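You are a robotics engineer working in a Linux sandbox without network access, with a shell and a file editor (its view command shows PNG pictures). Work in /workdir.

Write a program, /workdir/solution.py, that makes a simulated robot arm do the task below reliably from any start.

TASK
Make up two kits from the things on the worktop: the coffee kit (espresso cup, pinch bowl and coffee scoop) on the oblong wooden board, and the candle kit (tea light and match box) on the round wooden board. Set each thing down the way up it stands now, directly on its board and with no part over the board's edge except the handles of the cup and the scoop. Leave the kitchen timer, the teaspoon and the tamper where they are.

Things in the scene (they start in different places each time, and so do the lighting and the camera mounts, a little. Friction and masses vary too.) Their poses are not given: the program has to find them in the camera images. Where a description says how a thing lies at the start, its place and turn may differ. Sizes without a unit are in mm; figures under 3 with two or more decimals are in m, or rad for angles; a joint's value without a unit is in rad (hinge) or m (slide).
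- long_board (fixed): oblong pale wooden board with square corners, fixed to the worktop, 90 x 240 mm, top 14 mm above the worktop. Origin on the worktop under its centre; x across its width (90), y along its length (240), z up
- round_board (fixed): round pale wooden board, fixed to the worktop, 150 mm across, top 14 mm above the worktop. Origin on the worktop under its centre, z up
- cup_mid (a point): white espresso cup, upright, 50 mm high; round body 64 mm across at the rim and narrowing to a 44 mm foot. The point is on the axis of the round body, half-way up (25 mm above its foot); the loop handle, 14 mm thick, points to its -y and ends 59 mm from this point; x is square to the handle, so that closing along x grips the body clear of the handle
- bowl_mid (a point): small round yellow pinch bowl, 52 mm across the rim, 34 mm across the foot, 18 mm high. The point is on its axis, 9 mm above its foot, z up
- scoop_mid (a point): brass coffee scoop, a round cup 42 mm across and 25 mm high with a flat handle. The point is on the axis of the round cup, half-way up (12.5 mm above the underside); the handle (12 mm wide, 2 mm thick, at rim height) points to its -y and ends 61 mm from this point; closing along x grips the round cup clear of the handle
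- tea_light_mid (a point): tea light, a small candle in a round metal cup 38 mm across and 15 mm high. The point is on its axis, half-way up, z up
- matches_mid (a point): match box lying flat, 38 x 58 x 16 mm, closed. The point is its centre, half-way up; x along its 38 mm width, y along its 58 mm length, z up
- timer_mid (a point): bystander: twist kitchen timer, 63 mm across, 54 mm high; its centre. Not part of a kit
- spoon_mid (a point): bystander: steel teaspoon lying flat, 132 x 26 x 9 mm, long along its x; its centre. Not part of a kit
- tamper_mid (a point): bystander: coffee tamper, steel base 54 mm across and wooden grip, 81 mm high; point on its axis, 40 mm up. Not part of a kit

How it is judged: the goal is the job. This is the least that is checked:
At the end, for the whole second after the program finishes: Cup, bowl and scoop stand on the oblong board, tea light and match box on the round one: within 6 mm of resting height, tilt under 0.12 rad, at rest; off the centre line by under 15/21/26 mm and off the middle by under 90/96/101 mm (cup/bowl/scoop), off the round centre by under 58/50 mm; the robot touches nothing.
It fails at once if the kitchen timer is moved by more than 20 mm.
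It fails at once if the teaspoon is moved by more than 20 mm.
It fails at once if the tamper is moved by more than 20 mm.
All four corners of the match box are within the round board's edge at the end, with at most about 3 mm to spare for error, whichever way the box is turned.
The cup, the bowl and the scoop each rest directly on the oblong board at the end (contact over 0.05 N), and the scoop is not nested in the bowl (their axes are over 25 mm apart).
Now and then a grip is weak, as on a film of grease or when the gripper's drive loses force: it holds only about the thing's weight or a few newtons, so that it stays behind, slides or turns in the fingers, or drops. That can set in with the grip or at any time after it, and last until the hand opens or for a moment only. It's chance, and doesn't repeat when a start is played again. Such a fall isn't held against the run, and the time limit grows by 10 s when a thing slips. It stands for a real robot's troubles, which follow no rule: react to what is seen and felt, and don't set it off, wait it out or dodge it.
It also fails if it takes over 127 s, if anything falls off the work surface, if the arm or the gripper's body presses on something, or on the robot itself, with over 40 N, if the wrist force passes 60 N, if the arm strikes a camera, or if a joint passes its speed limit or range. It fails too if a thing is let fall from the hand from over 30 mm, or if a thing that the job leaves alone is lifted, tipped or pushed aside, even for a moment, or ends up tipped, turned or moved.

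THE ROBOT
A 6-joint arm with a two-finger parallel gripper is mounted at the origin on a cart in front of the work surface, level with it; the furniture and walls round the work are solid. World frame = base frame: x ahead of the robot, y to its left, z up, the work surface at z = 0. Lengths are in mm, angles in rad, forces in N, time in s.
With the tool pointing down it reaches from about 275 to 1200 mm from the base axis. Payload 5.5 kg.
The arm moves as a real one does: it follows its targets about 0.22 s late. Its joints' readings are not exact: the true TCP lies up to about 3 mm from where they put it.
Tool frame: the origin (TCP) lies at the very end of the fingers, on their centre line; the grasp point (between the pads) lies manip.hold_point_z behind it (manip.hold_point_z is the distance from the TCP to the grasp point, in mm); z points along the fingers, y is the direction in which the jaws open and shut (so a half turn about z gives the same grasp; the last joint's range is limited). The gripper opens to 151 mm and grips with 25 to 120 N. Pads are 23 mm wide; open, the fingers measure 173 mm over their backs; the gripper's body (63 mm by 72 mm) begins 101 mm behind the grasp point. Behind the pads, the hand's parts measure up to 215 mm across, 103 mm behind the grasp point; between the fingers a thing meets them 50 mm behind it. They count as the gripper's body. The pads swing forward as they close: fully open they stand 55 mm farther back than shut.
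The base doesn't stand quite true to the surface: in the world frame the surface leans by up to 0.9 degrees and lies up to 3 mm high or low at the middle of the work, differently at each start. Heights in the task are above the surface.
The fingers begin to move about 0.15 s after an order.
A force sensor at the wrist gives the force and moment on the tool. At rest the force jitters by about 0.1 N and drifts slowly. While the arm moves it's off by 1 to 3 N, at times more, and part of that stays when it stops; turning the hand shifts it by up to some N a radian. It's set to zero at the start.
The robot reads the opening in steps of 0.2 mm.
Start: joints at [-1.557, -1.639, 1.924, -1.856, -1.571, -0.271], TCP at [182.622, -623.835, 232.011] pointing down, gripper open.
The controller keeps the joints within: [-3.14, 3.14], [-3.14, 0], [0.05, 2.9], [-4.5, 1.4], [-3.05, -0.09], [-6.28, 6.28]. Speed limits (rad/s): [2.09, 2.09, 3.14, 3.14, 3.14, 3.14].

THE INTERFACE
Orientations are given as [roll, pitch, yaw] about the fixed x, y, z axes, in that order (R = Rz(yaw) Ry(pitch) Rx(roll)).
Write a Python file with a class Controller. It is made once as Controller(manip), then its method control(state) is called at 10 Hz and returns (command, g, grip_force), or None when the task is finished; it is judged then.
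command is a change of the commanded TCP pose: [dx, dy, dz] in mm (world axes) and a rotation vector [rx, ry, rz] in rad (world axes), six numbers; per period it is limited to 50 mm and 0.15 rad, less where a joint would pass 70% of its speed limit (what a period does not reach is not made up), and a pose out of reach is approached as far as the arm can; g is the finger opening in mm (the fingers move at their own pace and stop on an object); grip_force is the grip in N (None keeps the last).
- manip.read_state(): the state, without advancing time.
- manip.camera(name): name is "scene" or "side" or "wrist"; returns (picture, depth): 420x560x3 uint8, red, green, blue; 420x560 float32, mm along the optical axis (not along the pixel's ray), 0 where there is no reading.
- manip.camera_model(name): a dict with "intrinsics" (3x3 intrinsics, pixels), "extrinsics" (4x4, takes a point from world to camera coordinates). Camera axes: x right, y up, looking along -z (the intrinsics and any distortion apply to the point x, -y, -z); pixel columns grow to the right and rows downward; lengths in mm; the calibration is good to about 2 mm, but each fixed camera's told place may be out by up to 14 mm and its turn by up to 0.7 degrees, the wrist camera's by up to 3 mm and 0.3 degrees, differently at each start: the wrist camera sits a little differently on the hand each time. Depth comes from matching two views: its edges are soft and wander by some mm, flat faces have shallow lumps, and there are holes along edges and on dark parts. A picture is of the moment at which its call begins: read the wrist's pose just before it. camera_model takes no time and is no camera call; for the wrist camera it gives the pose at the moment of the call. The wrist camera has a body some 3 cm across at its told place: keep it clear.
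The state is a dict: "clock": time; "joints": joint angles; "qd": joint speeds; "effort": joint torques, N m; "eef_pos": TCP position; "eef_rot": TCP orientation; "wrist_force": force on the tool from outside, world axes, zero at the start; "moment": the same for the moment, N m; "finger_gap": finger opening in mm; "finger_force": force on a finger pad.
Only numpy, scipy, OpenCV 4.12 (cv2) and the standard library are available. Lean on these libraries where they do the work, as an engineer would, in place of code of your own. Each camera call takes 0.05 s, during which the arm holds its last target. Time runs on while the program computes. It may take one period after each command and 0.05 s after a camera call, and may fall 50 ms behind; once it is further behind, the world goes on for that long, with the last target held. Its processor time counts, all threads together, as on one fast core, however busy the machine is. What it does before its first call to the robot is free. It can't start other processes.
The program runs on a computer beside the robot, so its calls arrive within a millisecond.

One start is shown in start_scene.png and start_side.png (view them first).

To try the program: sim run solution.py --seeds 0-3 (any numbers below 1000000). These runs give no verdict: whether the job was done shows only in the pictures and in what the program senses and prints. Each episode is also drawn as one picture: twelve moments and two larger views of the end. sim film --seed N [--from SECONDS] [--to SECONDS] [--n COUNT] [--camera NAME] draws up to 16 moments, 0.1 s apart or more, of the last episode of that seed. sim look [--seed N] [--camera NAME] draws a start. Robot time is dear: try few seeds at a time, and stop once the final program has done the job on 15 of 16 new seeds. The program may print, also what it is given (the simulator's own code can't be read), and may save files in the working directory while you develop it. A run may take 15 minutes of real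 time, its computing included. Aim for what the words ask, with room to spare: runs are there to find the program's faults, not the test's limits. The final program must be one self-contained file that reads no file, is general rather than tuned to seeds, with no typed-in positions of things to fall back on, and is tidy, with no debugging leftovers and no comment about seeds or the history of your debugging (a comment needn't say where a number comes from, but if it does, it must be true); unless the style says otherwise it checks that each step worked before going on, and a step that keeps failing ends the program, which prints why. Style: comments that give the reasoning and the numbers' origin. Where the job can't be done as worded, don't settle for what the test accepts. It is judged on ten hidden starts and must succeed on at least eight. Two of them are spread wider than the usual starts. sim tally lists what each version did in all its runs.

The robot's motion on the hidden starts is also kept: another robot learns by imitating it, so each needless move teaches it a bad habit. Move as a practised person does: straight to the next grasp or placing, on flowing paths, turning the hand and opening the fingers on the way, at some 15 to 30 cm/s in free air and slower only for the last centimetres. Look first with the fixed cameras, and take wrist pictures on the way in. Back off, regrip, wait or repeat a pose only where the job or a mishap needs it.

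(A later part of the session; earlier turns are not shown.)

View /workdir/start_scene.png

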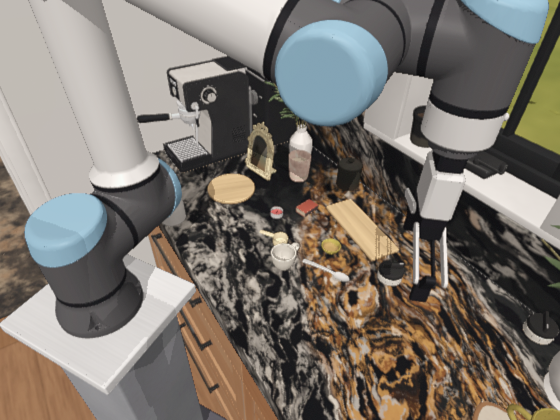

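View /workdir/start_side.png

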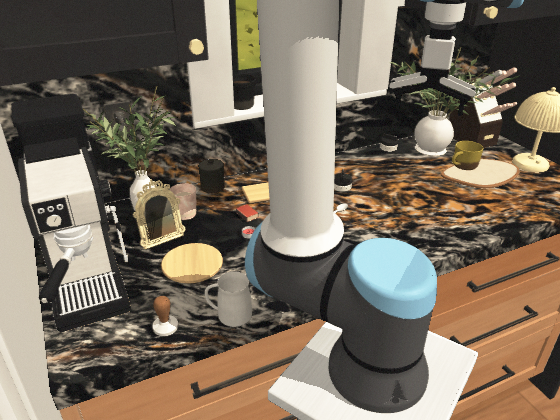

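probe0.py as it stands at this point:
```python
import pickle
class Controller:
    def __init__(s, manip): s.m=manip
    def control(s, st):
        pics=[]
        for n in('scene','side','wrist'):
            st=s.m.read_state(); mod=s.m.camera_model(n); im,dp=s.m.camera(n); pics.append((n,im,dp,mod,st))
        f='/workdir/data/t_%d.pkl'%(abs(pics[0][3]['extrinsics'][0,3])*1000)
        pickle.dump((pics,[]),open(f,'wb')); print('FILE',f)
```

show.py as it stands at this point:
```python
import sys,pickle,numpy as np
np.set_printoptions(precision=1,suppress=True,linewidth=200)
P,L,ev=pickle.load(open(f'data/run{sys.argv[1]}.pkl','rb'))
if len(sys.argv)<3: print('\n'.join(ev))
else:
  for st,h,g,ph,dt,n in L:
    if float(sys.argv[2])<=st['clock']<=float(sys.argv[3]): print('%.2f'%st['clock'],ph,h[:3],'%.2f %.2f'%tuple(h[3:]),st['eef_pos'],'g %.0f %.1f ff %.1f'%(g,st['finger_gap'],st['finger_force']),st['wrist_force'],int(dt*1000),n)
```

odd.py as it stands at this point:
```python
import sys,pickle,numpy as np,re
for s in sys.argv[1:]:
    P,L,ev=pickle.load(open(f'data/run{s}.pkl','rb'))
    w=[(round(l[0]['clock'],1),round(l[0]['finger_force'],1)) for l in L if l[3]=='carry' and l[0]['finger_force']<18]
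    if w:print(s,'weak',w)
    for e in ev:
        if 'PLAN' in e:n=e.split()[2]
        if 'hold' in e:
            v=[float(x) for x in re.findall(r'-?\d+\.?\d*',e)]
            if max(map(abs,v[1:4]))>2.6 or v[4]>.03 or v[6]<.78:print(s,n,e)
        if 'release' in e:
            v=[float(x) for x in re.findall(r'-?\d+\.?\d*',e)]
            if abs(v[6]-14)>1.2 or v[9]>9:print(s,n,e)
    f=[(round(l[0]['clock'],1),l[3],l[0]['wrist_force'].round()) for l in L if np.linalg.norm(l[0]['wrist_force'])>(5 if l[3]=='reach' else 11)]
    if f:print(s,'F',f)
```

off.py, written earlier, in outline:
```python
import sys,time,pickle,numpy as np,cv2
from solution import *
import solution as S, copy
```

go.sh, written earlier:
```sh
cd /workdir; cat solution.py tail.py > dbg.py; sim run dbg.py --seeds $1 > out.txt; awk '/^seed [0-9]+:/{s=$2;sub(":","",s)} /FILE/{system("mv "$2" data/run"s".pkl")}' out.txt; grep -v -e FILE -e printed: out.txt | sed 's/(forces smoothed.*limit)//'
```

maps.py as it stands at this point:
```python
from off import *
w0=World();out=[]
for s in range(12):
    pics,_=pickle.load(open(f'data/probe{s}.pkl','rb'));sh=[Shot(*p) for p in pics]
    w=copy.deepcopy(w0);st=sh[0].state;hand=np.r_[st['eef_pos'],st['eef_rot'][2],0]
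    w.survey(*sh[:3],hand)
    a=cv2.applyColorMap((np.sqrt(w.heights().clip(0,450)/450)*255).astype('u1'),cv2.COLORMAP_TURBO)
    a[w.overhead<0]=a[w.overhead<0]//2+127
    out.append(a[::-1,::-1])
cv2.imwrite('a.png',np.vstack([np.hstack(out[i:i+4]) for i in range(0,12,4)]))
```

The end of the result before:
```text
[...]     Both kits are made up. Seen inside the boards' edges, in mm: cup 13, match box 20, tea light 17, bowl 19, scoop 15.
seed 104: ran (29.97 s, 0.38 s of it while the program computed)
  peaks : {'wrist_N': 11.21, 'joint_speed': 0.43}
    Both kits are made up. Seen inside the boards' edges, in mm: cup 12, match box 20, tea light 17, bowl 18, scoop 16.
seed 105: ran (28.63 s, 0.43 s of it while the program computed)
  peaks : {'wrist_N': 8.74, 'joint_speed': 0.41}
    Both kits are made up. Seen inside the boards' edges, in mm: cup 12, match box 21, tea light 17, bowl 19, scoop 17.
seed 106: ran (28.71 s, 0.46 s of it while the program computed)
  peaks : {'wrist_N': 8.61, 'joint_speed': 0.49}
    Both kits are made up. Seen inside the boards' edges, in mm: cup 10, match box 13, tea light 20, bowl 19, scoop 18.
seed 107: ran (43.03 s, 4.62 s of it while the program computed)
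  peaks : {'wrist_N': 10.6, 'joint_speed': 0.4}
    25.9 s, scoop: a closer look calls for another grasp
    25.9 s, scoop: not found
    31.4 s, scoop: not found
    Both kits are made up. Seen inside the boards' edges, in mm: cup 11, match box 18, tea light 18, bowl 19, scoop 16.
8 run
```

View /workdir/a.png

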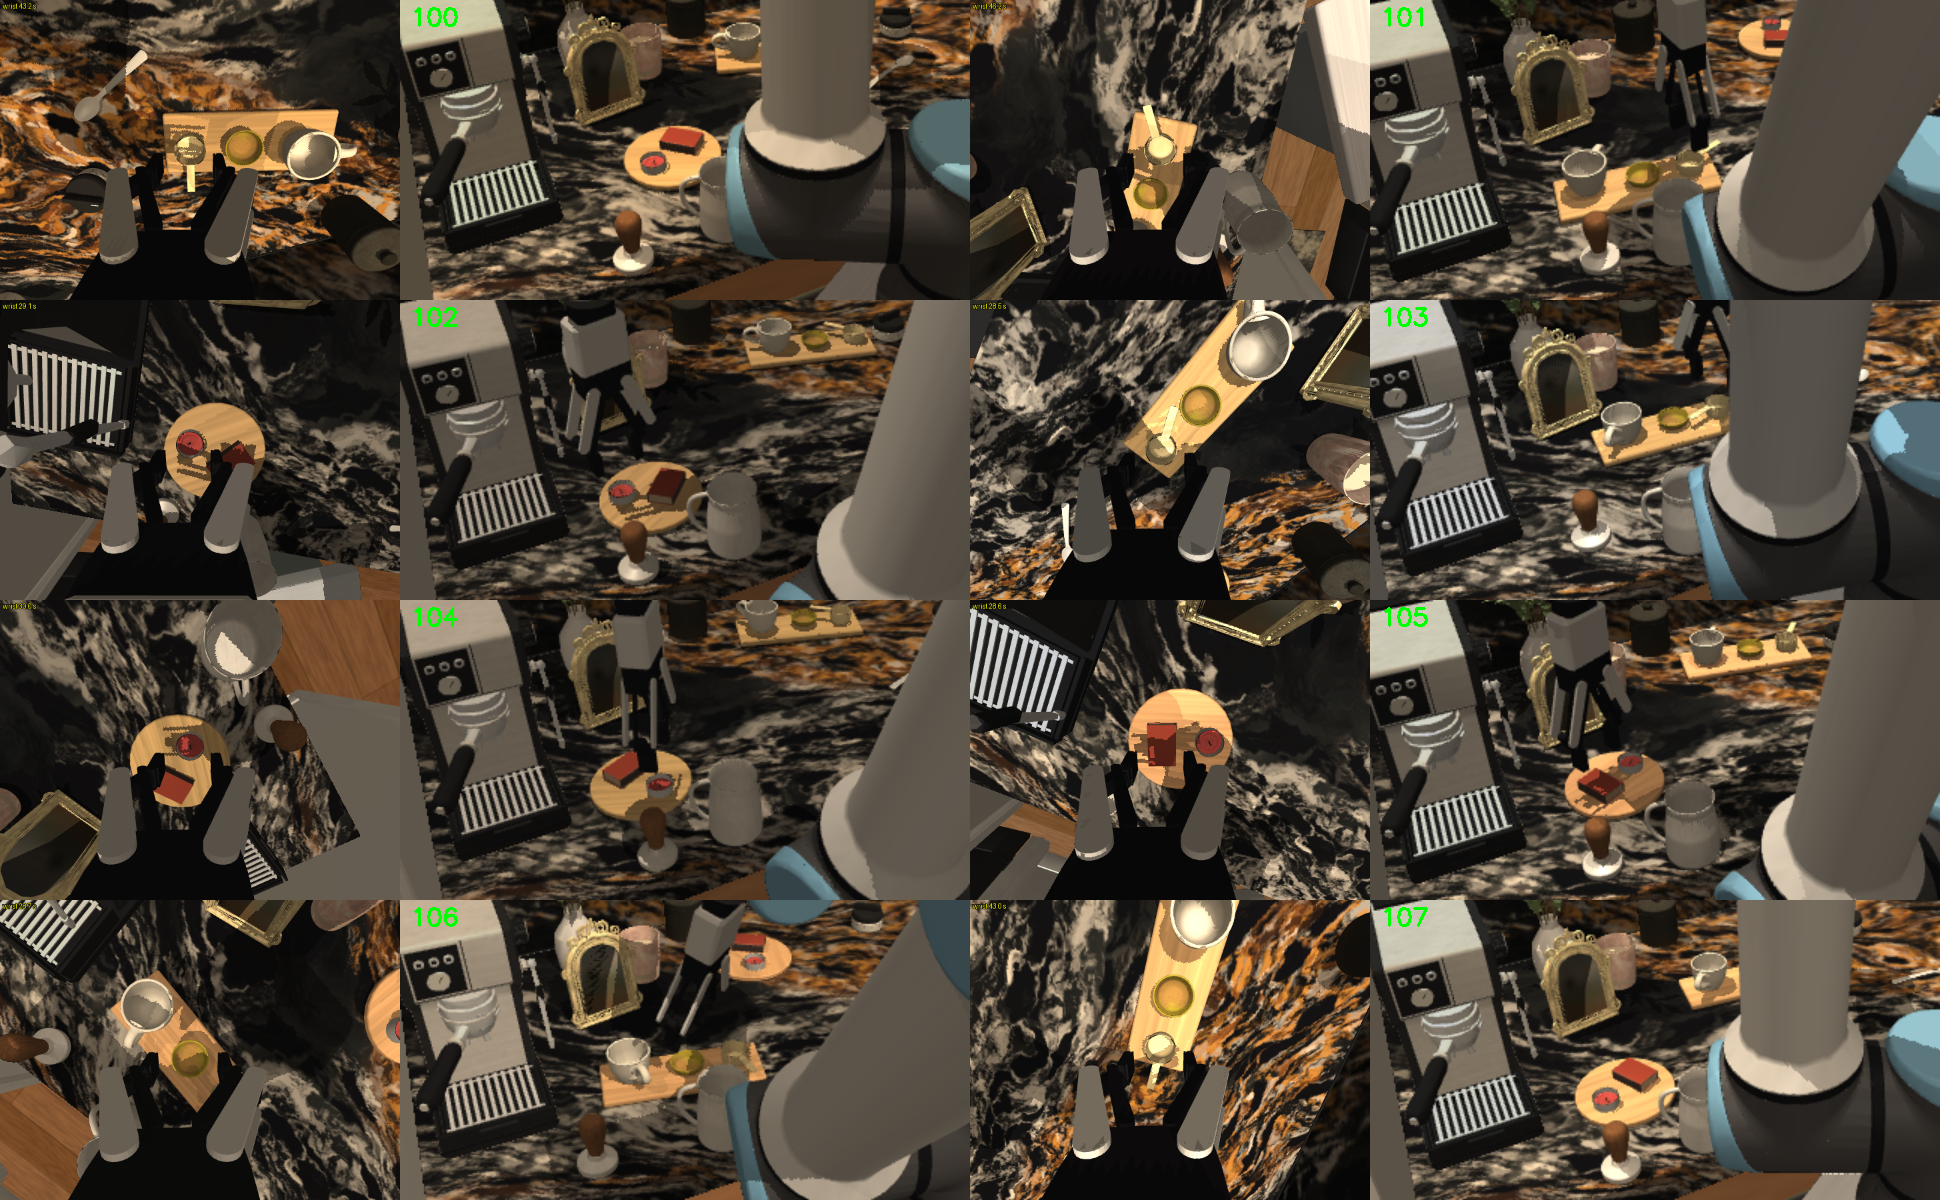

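```bash
cd /workdir; for r in 100 107 24-39; do sim run probe0.py --seeds $r | awk '/^seed .*ran/{s=$2;sub(":","",s)} /FILE/{system("mv "$2" data/probe"s".pkl")}'; done; bash go.sh 101; python3 show.py 101 | grep -A6 'PLAN cup';  python3 show.py 101 | tail -12; python3 odd.py 101
cat > d3.py <<'E'
from off import *
w0=World();out=[]
for s in [100,107]+list(range(24,40)):
    pics,_=pickle.load(open(f'data/probe{s}.pkl','rb'));sh=[Shot(*p) for p in pics]
    w=copy.deepcopy(w0);st=sh[0].state;hand=np.r_[st['eef_pos'],st['eef_rot'][2],0]
    w.survey(*sh[:3],hand);v=w.view(sh[0],hand)
    print(s,[None if t.pose is None else (t.pose[:2,3].round(),round(float(t.agreement(t.pose,v)[1]),2)) for t in w.things])
    out.append(draw(w,v)[300:600,360:840])
out+=[out[0]*0]*2
cv2.imwrite('b.png',np.vstack([np.hstack(out[i:i+4]) for i in range(0,20,4)]))
E
python3 d3.py | sed 's/array//g'
```

View /workdir/b.png

```text
seed 101: ran (43.67 s, 4.32 s of it while the program computed)
  peaks : {'wrist_N': 10.87, 'joint_speed': 0.38}
    24.8 s, scoop: a closer look calls for another grasp
    24.8 s, scoop: not found
    32.0 s, scoop: not found
    Both kits are made up. Seen inside the boards' edges, in mm: cup 11, match box 20, tea light 17, bowl 17, scoop 17.
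    margins cup 11/0.00, match box 20/0.00, tea light 17/0.00, bowl 17/0.00, scoop 17/0.00 | pics 37 slow ticks 9
seed 101 drawn, picture: /workdir/pics/film_76_101.png
1 run
0.0 PLAN cup [ 379.36 -415.86   18.35   -1.26    0.  ] turn 0.00 endlean 0.00 cost 1.6 room 51.9
3.41   gripped 60.7 [ 378.04 -414.69   18.62   -1.25   -0.  ] [-0.21 -0.   18.62]
3.96   hold [-0.53 -1.09  0.  ] tilt 0.00 [0.86 0.94] gap 60.7
4.91   hold [-0.01  0.1   0.  ] tilt 0.00 [0.87 0.94] gap 60.7
5.66   hold [ 0.17 -0.24 -0.  ] tilt 0.00 [0.9  0.94] gap 60.7
6.56   release [495.68  35.92  33.03  -1.25   0.  ] foot 14.4 F [-0.78 -0.05  2.51]
6.86 PLAN bowl [ 480.95 -231.52    1.42   -1.45    0.1 ] turn 0.00 endlean 0.10 cost 1.2 room 44.5
19.41   gripped 35.5 [ 351.83 -322.05    2.5    -1.03   -0.  ] [-0.32 -0.    2.5 ]
19.96   hold [ 0.04 -0.78  0.  ] tilt 0.00 [0.6  0.94] gap 35.3
21.01   hold [-0.08 -0.24 -0.  ] tilt 0.00 [0.6  0.92] gap 35.3
22.01   release [ 532.46 -536.89   16.71   -1.03   -0.  ] foot 14.2 F [-0.73  1.02  4.71]
22.31 PLAN scoop [ 149.28 -845.67    7.83   -1.12   -0.52] turn 0.00 endlean -0.52 cost 6.0 room 7.5
32.02   sought scoop None
36.23   sought scoop (array([ 510.26, -337.21,    0.  ]), np.float64(0.0))
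36.23 PLAN scoop [ 510.26 -337.21    1.7    -2.37    0.  ] turn 0.00 endlean 0.00 cost 1.6 room 68.5
38.72   gripped 39.7 [ 511.76 -338.6     2.03   -2.36   -0.  ] [-0.03 -0.    2.03]
39.27   hold [ 0.94 -0.5  -0.  ] tilt 0.00 [0.7  0.88] gap 39.6
40.22   hold [-0.05  0.24  0.  ] tilt 0.00 [0.68 0.87] gap 39.6
41.22   release [399.42 -84.05  16.17  -2.36   0.  ] foot 14.1 F [-0.94 -0.06  5.87]
101 weak [(15.1, 2.4)]
101 bowl 9.96   hold [-4.47  1.02 -0.65] tilt 0.22 [0.73 0.8 ] gap 48.8
101 bowl 10.71   hold [ 6.26 -1.89  1.01] tilt 0.21 [0.75 0.8 ] gap 48.8
101 match 16.11   hold [-0.08 -5.32  2.03] tilt 0.04 [0.69 0.94] gap 56.3
101 match 17.01   release [ 484.63 -492.82   16.98   -0.96   -0.  ] foot 15.6 F [-0.46  0.98  2.66]
101 F [(9.4, 'carry', array([-3.,  2., 16.]))]
100 [(([ 312., -280.]), 0.85), (([ 447., -269.]), 0.89), (([ 492., -521.]), 0.87), (([ 483., -175.]), 0.76), (([ 141., -840.]), 0.7)]
107 [(([ 306., -374.]), 0.9), (([ 413., -476.]), 0.97), (([ 522., -101.]), 0.75), (([ 451., -197.]), 0.67), (([ 145., -851.]), 0.7)]
24 [(([ 478., -214.]), 0.8), (([ 590., -271.]), 0.91), (([ 389., -372.]), 0.91), (([ 365., -270.]), 0.78), (([ 476., -330.]), 0.71)]
25 [(([ 425., -366.]), 0.87), (([ 490., -193.]), 0.83), (([ 340., -274.]), 0.89), (([ 445., -253.]), 0.77), (([ 544., -320.]), 0.63)]
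26 [(([ 464., -155.]), 0.86), (([ 451., -257.]), 0.94), (([ 374., -304.]), 0.8), (([ 305., -368.]), 0.88), (([ 533., -261.]), 0.58)]
27 [(([ 493., -426.]), 0.81), (([ 310., -316.]), 0.91), (([ 531., -163.]), 0.9), (([ 417., -502.]), 0.89), (([ 410., -397.]), 0.72)]
28 [(([ 470., -351.]), 0.86), (([ 508., -115.]), 0.88), (([ 301., -322.]), 0.92), (([ 409., -463.]), 0.83), None]
29 [(([ 307., -331.]), 0.89), (([ 484., -321.]), 0.94), (([ 412., -221.]), 0.86), (([ 581., -269.]), 0.83), (([ 435., -450.]), 0.62)]
30 [(([ 482., -225.]), 0.78), (([ 470., -307.]), 0.92), (([ 337., -264.]), 0.91), (([ 405., -239.]), 0.8), (([ 357., -370.]), 0.71)]
31 [(([ 420., -377.]), 0.83), (([ 306., -350.]), 0.99), (([ 474., -165.]), 0.9), (([ 345., -261.]), 0.7), None]
32 [(([ 532., -401.]), 0.62), (([ 312., -340.]), 0.95), (([ 386., -179.]), 0.94), (([ 374., -255.]), 0.85), (([ 495., -201.]), 0.66)]
33 [(([ 400., -372.]), 0.89), (([ 440., -222.]), 0.88), (([ 355., -241.]), 0.94), (([ 321., -350.]), 0.82), (([ 498., -238.]), 0.69)]
34 [(([ 506., -326.]), 0.85), (([ 393., -398.]), 0.84), (([ 417., -162.]), 0.85), (([ 370., -223.]), 0.8), (([ 378., -308.]), 0.66)]
35 [(([ 343., -295.]), 0.85), (([ 564., -244.]), 0.86), (([ 411., -368.]), 0.73), (([ 535., -375.]), 0.89), (([ 145., -847.]), 0.72)]
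36 [(([ 420., -203.]), 0.86), (([ 395., -454.]), 0.82), (([ 454., -112.]), 0.94), (([ 400., -348.]), 0.69), (([ 155., -840.]), 0.64)]
37 [(([ 415., -390.]), 0.83), (([ 557., -271.]), 0.92), (([ 494., -212.]), 0.83), (([ 495., -124.]), 0.71), (([ 393., -551.]), 0.51)]
38 [(([ 436., -399.]), 0.77), (([ 407., -141.]), 0.9), (([ 516., -194.]), 0.83), (([ 508., -283.]), 0.87), (([ 310., -296.]), 0.63)]
39 [(([ 456., -207.]), 0.83), (([ 433., -442.]), 0.93), (([ 324., -307.]), 0.87), (([ 574., -234.]), 0.69), (([ 377., -220.]), 0.6)]
```

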